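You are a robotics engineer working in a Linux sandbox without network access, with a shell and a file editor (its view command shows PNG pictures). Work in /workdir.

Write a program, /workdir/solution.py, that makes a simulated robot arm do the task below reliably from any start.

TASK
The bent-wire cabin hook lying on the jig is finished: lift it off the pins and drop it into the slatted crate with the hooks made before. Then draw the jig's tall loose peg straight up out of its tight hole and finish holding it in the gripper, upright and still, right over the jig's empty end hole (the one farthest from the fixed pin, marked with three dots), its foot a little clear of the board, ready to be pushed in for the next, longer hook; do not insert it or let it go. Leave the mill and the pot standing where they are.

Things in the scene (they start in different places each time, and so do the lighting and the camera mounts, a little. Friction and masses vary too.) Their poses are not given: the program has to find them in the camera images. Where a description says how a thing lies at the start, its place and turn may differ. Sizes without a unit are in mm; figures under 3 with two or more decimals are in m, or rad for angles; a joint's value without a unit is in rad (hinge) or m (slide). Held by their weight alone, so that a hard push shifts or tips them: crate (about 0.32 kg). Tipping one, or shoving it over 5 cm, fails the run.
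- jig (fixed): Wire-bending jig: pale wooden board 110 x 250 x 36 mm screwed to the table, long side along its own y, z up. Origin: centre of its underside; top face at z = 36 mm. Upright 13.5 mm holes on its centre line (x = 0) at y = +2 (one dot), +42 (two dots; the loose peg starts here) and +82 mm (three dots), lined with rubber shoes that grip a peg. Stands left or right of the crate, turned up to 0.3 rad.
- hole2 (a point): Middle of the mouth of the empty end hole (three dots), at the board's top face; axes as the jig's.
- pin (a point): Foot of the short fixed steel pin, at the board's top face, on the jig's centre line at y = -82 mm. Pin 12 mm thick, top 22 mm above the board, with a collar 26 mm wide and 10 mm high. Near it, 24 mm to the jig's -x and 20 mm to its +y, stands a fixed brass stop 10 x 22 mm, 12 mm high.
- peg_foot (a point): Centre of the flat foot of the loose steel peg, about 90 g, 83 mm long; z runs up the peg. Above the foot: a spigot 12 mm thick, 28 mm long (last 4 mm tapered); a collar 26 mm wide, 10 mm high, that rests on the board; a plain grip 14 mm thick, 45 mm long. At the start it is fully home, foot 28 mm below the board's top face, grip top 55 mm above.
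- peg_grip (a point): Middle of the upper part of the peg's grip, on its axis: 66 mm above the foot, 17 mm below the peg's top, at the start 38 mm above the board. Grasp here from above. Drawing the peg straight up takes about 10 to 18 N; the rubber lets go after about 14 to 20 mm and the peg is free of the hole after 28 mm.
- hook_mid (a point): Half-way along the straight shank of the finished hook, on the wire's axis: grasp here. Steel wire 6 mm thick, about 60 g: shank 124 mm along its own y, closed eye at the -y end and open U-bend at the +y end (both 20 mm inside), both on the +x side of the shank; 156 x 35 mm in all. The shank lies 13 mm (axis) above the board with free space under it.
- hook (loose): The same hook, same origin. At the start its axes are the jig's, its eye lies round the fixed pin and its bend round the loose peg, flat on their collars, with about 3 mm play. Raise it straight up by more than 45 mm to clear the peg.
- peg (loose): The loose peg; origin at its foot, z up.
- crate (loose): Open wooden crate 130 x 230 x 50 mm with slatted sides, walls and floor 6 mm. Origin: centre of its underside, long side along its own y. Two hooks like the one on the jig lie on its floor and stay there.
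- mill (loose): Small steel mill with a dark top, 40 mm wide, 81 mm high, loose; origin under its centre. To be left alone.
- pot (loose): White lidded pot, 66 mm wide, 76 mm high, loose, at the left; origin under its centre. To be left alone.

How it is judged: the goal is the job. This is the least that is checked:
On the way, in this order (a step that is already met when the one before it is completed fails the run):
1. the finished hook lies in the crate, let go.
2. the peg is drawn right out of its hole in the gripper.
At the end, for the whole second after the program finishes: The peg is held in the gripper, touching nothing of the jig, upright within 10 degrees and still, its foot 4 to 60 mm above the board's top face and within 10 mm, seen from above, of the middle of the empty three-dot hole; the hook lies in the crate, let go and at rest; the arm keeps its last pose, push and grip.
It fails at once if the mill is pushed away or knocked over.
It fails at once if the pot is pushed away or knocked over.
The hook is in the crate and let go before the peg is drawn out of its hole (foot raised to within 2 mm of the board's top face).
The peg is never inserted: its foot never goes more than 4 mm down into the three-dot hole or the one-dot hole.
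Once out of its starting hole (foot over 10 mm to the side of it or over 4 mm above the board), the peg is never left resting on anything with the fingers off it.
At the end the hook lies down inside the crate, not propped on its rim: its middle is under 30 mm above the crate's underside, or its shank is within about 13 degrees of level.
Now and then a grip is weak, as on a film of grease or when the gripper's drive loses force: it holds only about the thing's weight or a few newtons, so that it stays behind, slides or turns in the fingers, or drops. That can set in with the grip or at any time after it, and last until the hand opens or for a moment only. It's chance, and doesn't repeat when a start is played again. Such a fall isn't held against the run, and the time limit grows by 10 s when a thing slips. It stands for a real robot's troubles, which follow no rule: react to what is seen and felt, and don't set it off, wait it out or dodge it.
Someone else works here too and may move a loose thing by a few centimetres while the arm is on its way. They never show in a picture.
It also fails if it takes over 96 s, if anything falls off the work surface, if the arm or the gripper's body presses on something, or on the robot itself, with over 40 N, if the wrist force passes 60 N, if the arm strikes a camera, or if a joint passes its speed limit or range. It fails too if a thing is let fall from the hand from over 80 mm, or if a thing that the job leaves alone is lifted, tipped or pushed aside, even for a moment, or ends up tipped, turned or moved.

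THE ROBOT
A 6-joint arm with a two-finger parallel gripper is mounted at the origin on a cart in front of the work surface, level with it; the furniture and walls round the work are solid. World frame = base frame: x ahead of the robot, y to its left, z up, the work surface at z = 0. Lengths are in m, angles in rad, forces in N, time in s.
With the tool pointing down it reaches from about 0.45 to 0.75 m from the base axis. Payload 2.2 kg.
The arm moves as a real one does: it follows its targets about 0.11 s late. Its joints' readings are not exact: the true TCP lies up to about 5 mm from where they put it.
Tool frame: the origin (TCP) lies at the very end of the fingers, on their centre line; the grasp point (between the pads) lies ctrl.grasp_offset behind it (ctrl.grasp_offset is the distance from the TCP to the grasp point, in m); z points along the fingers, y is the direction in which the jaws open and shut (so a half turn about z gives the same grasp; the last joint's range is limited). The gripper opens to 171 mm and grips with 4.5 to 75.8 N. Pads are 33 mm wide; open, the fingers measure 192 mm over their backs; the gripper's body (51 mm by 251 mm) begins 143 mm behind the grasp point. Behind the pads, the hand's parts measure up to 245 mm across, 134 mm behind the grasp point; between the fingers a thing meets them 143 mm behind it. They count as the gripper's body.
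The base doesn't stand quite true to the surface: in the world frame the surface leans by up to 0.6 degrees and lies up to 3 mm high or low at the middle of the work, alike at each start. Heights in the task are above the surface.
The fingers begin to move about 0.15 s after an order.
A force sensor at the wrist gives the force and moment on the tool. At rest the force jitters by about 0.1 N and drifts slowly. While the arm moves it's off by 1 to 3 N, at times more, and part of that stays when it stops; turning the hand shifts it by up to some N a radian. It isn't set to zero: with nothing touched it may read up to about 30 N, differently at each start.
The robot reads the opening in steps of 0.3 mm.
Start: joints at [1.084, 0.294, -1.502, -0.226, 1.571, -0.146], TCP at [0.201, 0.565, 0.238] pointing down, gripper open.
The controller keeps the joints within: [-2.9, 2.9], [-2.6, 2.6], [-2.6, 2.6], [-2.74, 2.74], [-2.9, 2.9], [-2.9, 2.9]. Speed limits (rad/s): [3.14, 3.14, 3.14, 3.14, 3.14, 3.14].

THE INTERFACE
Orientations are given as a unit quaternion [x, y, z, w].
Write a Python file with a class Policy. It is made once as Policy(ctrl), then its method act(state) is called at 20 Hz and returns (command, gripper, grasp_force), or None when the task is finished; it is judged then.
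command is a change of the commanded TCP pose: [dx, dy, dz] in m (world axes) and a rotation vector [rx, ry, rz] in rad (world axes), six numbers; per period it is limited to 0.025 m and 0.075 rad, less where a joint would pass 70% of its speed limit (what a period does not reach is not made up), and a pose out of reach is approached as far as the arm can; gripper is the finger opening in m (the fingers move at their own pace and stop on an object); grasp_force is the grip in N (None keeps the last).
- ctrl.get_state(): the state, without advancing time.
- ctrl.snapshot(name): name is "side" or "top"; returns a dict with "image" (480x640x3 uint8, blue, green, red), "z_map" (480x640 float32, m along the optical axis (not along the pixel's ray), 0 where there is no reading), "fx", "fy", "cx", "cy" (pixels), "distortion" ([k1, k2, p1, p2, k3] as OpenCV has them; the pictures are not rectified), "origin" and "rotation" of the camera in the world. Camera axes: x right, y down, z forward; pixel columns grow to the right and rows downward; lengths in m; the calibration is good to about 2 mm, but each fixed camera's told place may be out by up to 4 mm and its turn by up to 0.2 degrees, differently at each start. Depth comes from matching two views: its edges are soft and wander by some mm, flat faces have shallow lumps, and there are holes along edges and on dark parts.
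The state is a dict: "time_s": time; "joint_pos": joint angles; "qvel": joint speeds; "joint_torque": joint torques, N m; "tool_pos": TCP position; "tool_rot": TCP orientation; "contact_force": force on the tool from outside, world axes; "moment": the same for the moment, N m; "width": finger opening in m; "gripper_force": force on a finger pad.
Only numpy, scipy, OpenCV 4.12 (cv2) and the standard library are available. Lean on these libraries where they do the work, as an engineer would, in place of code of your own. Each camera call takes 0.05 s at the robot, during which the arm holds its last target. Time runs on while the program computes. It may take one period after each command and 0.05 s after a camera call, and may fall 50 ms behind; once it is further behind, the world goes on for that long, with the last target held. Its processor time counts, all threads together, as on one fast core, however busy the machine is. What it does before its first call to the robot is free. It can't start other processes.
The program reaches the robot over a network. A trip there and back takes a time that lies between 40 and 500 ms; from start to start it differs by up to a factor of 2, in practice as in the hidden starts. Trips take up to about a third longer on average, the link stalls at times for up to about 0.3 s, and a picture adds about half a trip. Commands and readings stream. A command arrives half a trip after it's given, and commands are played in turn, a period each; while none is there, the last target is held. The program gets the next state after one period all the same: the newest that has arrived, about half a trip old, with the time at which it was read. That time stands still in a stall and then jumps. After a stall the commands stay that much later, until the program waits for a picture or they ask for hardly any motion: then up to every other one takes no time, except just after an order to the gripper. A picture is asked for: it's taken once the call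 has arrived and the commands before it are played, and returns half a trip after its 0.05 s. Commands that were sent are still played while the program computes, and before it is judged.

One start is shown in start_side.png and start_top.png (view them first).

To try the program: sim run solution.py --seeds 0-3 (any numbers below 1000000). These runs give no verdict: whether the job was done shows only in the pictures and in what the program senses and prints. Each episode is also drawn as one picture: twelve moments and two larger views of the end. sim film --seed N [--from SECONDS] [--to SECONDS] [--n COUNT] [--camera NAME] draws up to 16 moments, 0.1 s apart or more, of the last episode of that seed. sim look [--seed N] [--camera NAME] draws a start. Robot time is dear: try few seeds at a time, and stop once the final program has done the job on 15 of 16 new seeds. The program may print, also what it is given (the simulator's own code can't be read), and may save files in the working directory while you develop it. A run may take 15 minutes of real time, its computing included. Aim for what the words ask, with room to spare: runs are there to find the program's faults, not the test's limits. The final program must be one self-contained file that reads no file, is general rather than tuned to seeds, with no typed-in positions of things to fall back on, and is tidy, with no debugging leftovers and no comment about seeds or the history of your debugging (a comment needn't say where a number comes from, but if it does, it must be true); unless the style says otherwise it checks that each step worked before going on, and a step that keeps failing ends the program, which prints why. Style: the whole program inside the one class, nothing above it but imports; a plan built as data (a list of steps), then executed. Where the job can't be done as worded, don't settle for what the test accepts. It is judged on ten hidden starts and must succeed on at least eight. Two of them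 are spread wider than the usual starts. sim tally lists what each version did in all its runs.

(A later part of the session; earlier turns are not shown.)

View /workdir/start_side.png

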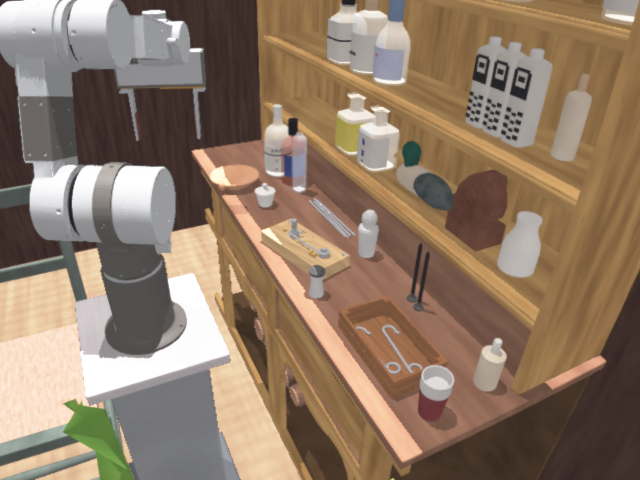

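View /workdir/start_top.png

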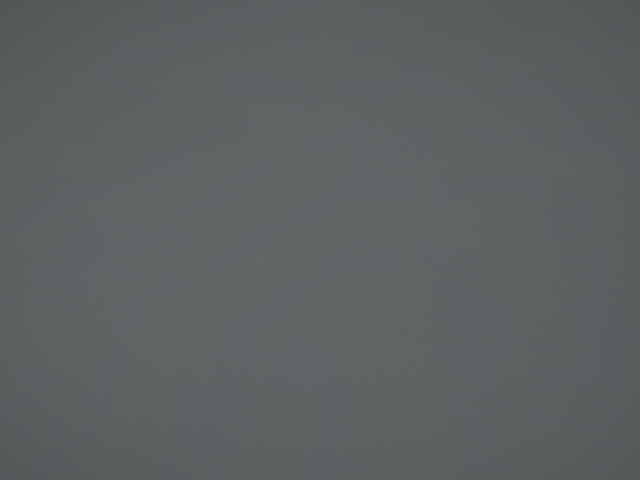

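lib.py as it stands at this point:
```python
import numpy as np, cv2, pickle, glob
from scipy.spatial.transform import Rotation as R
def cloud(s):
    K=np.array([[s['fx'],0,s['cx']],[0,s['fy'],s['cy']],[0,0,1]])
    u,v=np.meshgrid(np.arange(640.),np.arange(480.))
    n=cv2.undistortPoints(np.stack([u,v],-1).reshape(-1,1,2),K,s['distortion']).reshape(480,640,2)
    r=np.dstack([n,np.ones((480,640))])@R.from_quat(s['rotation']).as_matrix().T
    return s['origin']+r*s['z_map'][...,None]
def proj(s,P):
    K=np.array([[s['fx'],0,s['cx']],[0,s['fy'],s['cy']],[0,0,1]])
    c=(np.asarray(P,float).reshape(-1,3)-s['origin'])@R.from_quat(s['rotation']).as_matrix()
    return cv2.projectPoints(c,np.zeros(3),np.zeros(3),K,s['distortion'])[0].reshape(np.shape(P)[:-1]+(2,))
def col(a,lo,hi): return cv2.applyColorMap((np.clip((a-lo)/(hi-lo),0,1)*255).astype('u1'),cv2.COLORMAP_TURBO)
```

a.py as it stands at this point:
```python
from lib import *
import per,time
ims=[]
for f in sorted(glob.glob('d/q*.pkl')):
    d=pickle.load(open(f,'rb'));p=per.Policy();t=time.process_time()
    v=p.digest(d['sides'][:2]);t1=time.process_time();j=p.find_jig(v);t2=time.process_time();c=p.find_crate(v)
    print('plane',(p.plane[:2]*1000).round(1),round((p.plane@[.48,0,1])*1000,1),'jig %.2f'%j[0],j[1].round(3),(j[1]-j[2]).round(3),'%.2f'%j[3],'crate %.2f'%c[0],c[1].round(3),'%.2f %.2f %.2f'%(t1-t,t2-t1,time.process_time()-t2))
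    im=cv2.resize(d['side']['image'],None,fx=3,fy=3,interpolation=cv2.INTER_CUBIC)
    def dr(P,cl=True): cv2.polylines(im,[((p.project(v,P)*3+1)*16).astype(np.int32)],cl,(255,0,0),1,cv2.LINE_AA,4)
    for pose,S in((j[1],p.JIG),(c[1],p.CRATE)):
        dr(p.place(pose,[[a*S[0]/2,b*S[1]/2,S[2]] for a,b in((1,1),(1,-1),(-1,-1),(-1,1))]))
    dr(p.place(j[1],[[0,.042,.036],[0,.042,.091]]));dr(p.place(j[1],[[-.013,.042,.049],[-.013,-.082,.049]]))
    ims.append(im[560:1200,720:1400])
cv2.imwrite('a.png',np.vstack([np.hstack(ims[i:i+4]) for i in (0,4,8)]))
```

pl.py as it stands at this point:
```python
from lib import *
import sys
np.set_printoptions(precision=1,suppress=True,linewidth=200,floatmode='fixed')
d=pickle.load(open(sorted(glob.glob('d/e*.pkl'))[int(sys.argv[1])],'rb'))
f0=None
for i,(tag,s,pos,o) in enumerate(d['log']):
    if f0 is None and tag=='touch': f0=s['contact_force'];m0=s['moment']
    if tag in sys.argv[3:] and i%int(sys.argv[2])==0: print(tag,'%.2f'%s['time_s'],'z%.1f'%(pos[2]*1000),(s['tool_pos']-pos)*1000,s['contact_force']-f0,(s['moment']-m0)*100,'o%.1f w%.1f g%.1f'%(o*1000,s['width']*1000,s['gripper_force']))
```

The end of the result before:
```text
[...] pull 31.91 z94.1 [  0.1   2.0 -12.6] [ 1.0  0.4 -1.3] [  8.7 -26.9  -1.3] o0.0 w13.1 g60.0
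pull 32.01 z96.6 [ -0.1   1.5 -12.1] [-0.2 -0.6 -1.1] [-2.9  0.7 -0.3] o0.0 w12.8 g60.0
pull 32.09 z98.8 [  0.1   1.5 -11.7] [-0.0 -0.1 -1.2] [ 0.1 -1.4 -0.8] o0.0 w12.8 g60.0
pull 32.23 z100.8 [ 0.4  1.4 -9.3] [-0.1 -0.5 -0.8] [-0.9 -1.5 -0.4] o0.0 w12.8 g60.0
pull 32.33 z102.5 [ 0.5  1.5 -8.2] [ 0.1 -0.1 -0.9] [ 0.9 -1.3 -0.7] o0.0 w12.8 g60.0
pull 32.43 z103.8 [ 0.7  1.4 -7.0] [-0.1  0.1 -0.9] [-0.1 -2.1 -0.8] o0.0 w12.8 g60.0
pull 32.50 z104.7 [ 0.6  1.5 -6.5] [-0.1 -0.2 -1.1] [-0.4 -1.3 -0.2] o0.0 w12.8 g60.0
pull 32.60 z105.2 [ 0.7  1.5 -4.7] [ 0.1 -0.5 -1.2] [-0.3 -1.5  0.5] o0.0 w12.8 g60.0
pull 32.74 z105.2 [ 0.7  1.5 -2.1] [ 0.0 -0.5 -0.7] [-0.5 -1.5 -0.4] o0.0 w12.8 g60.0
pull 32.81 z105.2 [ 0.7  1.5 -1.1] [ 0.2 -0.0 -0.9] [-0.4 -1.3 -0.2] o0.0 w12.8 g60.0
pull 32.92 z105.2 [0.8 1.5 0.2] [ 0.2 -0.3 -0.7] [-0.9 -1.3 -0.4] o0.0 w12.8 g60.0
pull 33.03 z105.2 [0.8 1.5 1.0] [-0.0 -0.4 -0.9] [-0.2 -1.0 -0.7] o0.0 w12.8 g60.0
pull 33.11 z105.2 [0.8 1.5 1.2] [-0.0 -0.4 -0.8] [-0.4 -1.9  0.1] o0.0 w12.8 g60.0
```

View /workdir/pics/film_16_0.png

```bash
cd /workdir; cat > a.py <<'E'
from lib import *
rows=[]
for f in sorted(glob.glob('d/e*.pkl')):
    d=pickle.load(open(f,'rb'));r=[];r2=[]
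    for n in ('hover','lift','over','back','pulled','end'):
        s,st=d['shots'][n];u,v=proj(s,st['tool_pos']).astype(int)
        im=s['image'].copy();im[v,u]=(0,0,255)
        r.append(im[v-40:v+50,u-45:u+45]);r2.append(col(cloud(s)[v-40:v+50,u-45:u+45,2],0,.2))
    rows+=[np.hstack(r),np.hstack(r2)]
cv2.imwrite('a.png',cv2.resize(np.vstack(rows),None,fx=4,fy=4,interpolation=cv2.INTER_CUBIC))
E
python3 a.py;  python3 pl.py -2 3 touch close close2 pull | awk 'NR>18'
```

View /workdir/a.png

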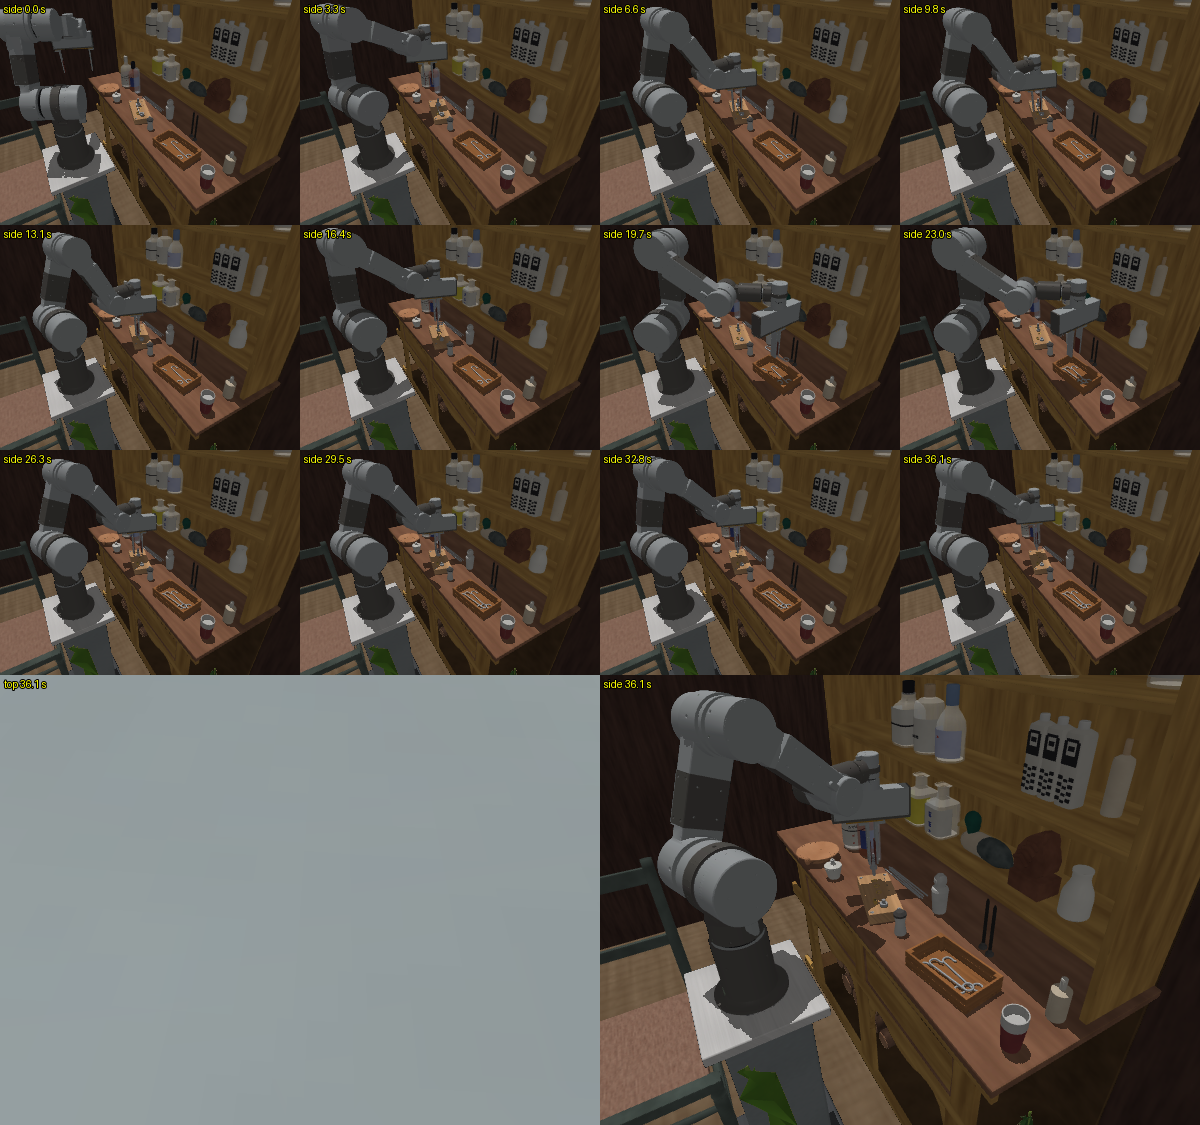

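```text
touch 8.13 z37.7 [0.8 1.6 3.6] [ 0.3  0.1 -0.0] [ 0.2 -0.8 -0.1] o40.0 w39.9 g0.0
touch 8.28 z36.9 [0.8 1.6 3.6] [0.2 0.2 0.2] [-0.1 -0.3  0.5] o40.0 w39.9 g0.0
touch 8.44 z36.2 [0.8 1.6 3.5] [-0.2  0.1  0.3] [-0.5  0.1  0.1] o40.0 w39.9 g0.0
touch 8.57 z35.4 [0.8 1.6 3.6] [0.1 0.0 0.1] [-0.2 -0.4 -0.1] o40.0 w39.9 g0.0
touch 8.74 z34.7 [0.8 1.6 3.5] [0.1 0.0 0.3] [ 0.2 -0.2  0.3] o40.0 w39.9 g0.0
touch 8.88 z33.9 [0.8 1.6 3.6] [ 0.1  0.0 -0.0] [ 0.3 -0.7  0.1] o40.0 w39.9 g0.0
touch 9.03 z33.2 [0.8 1.6 3.6] [-0.8 -0.3  1.9] [-4.3 17.6  0.4] o40.0 w39.9 g0.9
touch 9.19 z36.2 [0.9 1.6 0.5] [-14.6  -3.7  19.8] [-102.2  368.5  -12.6] o40.0 w39.9 g9.8
touch 9.33 z39.2 [ 1.1  1.6 -2.6] [-22.6  -5.3  31.0] [-161.5  576.7  -23.4] o40.0 w39.7 g15.5
touch 9.45 z39.2 [ 1.5  1.5 -2.7] [-28.2  -7.0  39.5] [-207.9  728.6  -28.1] o40.0 w38.7 g19.8
touch 9.64 z39.2 [ 0.5  1.3 -2.3] [ 1.1 -0.4  0.1] [ 1.2 -8.0  1.0] o40.0 w39.9 g0.1
touch 9.79 z39.2 [0.5 1.3 0.5] [0.1 0.1 0.6] [-1.6 -3.5  0.5] o40.0 w39.9 g0.0
touch 9.93 z39.2 [0.5 1.4 0.8] [-0.1  0.1  0.1] [-0.9 -0.1  0.8] o40.0 w39.9 g0.0
close 10.09 z39.2 [0.5 1.4 0.9] [0.0 0.0 0.3] [0.5 0.0 0.8] o37.0 w39.9 g0.0
close 10.24 z39.2 [0.7 1.5 1.1] [0.1 0.0 0.4] [ 0.4 -0.4 -0.2] o34.0 w39.9 g0.0
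close 10.35 z39.2 [0.8 1.5 1.2] [ 0.1 -0.1  0.2] [-0.7 -0.9  0.5] o31.0 w39.9 g0.0
close 10.48 z39.2 [0.8 1.5 1.2] [0.2 0.0 0.2] [-0.7 -0.5  0.4] o28.0 w38.9 g0.0
close 10.67 z39.2 [0.8 1.5 1.3] [0.2 0.1 0.3] [-0.9 -0.8  0.4] o25.0 w35.6 g0.0
close 10.82 z39.2 [0.8 1.5 1.3] [ 0.1 -0.1  0.2] [-0.3 -0.0  0.2] o22.0 w32.6 g0.0
close 10.97 z39.2 [0.8 1.5 1.3] [ 0.1 -0.2  0.3] [-0.2 -0.2  0.5] o19.0 w29.6 g0.0
close 11.14 z39.2 [0.8 1.5 1.3] [-0.0 -0.1  0.3] [ 0.2 -1.1  0.6] o16.0 w26.1 g0.0
close 11.28 z39.2 [0.8 1.5 1.3] [-0.0  0.0  0.2] [-0.2 -0.5  0.9] o13.0 w23.6 g0.0
close 11.44 z39.2 [0.8 1.5 1.3] [ 0.1 -0.0  0.2] [-0.0 -0.2 -0.2] o10.0 w20.1 g0.0
close 11.59 z39.2 [0.8 1.5 1.3] [0.1 0.0 0.4] [-0.3 -0.4  0.2] o7.0 w17.1 g0.0
close 11.71 z39.2 [0.8 1.5 1.3] [0.3 0.0 0.2] [-1.0 -5.9  0.7] o4.0 w14.8 g0.1
close 11.89 z39.2 [0.8 1.5 1.3] [ 0.5 -0.2  0.1] [-2.2 -2.9  0.1] o1.0 w11.0 g0.0
close 12.00 z39.2 [1.2 1.4 1.5] [ 2.0 -0.4 -0.3] [ -8.5 -51.0   2.4] o0.0 w9.0 g0.9
close 12.18 z39.2 [2.3 1.0 2.3] [ 4.4 -1.0 -0.6] [ -30.8 -118.9    6.6] o0.0 w5.8 g5.0
close 12.32 z39.2 [2.3 1.0 2.3] [ 4.5 -0.9 -0.7] [ -30.8 -126.7    6.4] o0.0 w5.8 g5.0
close 12.48 z39.2 [2.3 1.0 2.3] [ 4.6 -1.0 -0.6] [ -30.3 -125.9    6.5] o0.0 w5.8 g5.0
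close 12.63 z39.2 [2.3 1.0 2.3] [ 4.5 -0.9 -0.5] [ -30.0 -126.2    6.6] o0.0 w5.8 g5.0
close 12.79 z39.2 [2.4 1.0 2.3] [ 4.6 -1.1 -0.5] [ -31.4 -128.4   18.1] o0.0 w5.3 g30.8
close 12.94 z39.2 [2.4 1.0 2.3] [ 4.9 -1.0 -0.9] [ -30.4 -133.3   11.4] o0.0 w5.3 g30.0
close 13.05 z39.2 [2.4 1.0 2.3] [ 4.8 -1.0 -0.8] [ -30.8 -133.4   11.6] o0.0 w5.3 g30.0
close2 26.09 z58.0 [1.6 1.7 2.3] [ 0.0 -0.0  0.1] [-0.8  1.6  0.6] o43.0 w44.9 g0.0
close2 26.24 z58.0 [1.3 1.7 2.1] [-0.1  0.0  0.2] [-0.0  0.2  0.5] o40.0 w44.9 g0.0
close2 26.36 z58.0 [1.2 1.6 2.0] [ 0.1 -0.0  0.2] [ 0.3 -0.2  0.3] o37.0 w44.9 g0.0
close2 26.52 z58.0 [0.9 1.5 1.5] [-0.0  0.2  0.1] [-0.6  0.5  0.3] o34.0 w43.7 g0.0
close2 26.69 z58.0 [0.8 1.5 1.3] [0.0 0.1 0.1] [ 0.2 -0.4  0.6] o31.0 w40.7 g0.0
close2 26.81 z58.0 [0.8 1.5 1.3] [-0.1 -0.2  0.1] [-0.8  0.2  0.7] o28.0 w38.4 g0.0
close2 26.92 z58.0 [0.7 1.6 1.2] [-0.0 -0.1  0.1] [-1.0 -0.4  1.0] o25.0 w36.1 g0.0
close2 27.12 z58.0 [0.7 1.6 1.2] [-0.0 -0.1  0.0] [-0.9  0.1  0.8] o22.0 w31.9 g0.0
close2 27.27 z58.0 [0.7 1.6 1.2] [-0.0  0.0  0.2] [-0.6 -0.1  0.7] o19.0 w29.4 g0.0
close2 27.41 z58.0 [0.7 1.6 1.2] [-0.1 -0.2  0.3] [-0.3  0.2  0.8] o16.0 w28.9 g0.0
close2 27.58 z58.0 [0.7 1.6 1.2] [ 0.1 -0.1  0.1] [-0.1 -0.5  0.5] o13.0 w25.9 g0.0
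close2 27.73 z58.0 [0.7 1.6 1.2] [-0.0 -0.0  0.1] [-0.2 -0.2  0.1] o10.0 w22.8 g0.0
close2 27.89 z58.0 [0.7 1.6 1.2] [ 0.0 -0.1  0.1] [-0.1 -0.6 -0.2] o7.0 w19.6 g0.0
close2 28.03 z58.0 [0.8 1.5 1.3] [ 1.0 -0.0  0.0] [ -1.3 -26.2   1.1] o4.0 w16.8 g0.4
close2 28.16 z58.0 [1.2 1.1 1.5] [ 3.1  0.0 -1.7] [ -1.4 -85.4   1.6] o1.0 w14.3 g1.5
close2 28.34 z58.0 [1.3 1.0 1.5] [ 3.3  0.1 -1.9] [ -0.8 -94.6   1.5] o0.0 w13.8 g5.0
close2 28.42 z58.0 [1.3 1.0 1.5] [ 3.2  0.2 -1.8] [ -1.5 -95.9   1.9] o0.0 w13.8 g5.0
close2 28.42 z58.0 [1.3 1.0 1.5] [ 3.2  0.2 -1.8] [ -1.5 -95.9   1.9] o0.0 w13.8 g5.0
close2 28.76 z58.0 [1.3 1.0 1.5] [ 3.4  0.1 -1.9] [ -1.6 -96.6   1.3] o0.0 w13.8 g5.0
close2 28.93 z58.0 [1.3 1.1 1.5] [ 3.4  0.0 -2.1] [ -1.2 -96.2   1.3] o0.0 w13.8 g5.0
close2 29.08 z58.0 [1.4 1.0 1.4] [ 4.1  0.4 -3.2] [   6.3 -130.7    0.9] o0.0 w13.1 g59.9
close2 29.22 z58.0 [1.4 1.0 1.4] [ 4.2  0.3 -3.5] [   5.7 -129.3    1.2] o0.0 w13.1 g59.9
close2 29.38 z58.0 [1.4 1.0 1.4] [ 4.1  0.2 -3.2] [   5.7 -127.3    1.0] o0.0 w13.1 g59.9
pull 29.48 z58.0 [1.4 1.0 1.4] [ 4.1  0.3 -3.0] [   6.2 -128.5    1.0] o0.0 w13.1 g59.9
pull 29.68 z58.9 [1.4 1.0 0.5] [ 4.1  0.3 -3.2] [   5.5 -128.2    0.8] o0.0 w13.1 g59.9
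pull 29.83 z60.7 [ 1.4  1.0 -1.3] [ 4.0  0.3 -3.3] [   6.1 -128.3    1.0] o0.0 w13.1 g59.9
pull 29.95 z63.4 [ 1.4  1.0 -4.0] [ 4.0  0.3 -3.3] [   6.5 -128.3    1.3] o0.0 w13.1 g59.9
pull 30.12 z66.6 [ 0.9  0.7 -7.1] [  9.8   1.8 -10.9] [  59.6 -313.6    3.8] o0.0 w13.1 g59.9
pull 30.15 z70.4 [  0.7   0.6 -10.8] [ 11.4   2.3 -13.7] [  74.3 -372.7    1.6] o0.0 w13.1 g59.9
pull 30.43 z74.6 [ -0.0  -0.2 -12.9] [ 17.7   2.8 -24.2] [  96.7 -570.0    3.2] o0.0 w13.1 g60.0
pull 30.59 z79.0 [ -0.2  -0.3 -16.2] [ 19.1   3.6 -25.7] [ 114.1 -621.0    3.4] o0.0 w13.1 g60.1
pull 30.74 z83.5 [ -0.2  -0.3 -17.3] [ 16.6   3.3 -23.5] [  94.5 -561.2    3.0] o0.0 w13.1 g60.0
pull 30.88 z87.9 [ -0.2  -0.2 -17.8] [ 13.7   1.9 -18.8] [  62.8 -462.8    2.5] o0.0 w13.1 g60.0
pull 31.04 z92.2 [  0.9   0.9 -15.6] [ 2.8  0.2 -0.8] [-12.2 -92.9   1.4] o0.0 w13.1 g59.9
pull 31.17 z96.1 [  0.5   0.5 -16.1] [ 3.7 -0.7 -2.2] [ -35.6 -124.3    1.2] o0.0 w13.1 g59.9
pull 31.34 z99.6 [ -0.1   1.9 -14.1] [ 0.5  0.1 -0.6] [ -3.0 -20.5   0.6] o0.0 w13.1 g59.9
pull 31.49 z102.4 [ -0.3   2.0 -12.7] [-0.2  0.1 -0.9] [ 0.5 -0.4  0.4] o0.0 w13.1 g59.9
pull 31.64 z104.5 [  0.3   1.9 -10.1] [-0.1  0.3 -0.9] [-0.2 -1.1 -0.1] o0.0 w13.1 g59.9
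pull 31.79 z105.7 [ 0.5  1.8 -7.4] [ 0.2  0.3 -1.1] [ 0.4 -0.9 -0.5] o0.0 w13.1 g59.9
pull 31.82 z106.0 [ 0.5  1.8 -7.1] [ 0.4  0.2 -0.9] [ 0.8 -0.3  0.8] o0.0 w13.1 g59.9
pull 32.09 z106.0 [ 0.7  1.7 -1.6] [ 0.2  0.2 -1.2] [ 0.6 -1.0  0.6] o0.0 w13.1 g59.9
pull 32.19 z106.0 [ 0.7  1.7 -0.3] [ 0.0  0.2 -1.0] [ 1.4 -0.1  0.1] o0.0 w13.1 g59.9
pull 32.38 z106.0 [0.7 1.7 1.1] [ 0.1  0.3 -1.1] [ 0.7 -0.4  0.1] o0.0 w13.1 g59.9
```

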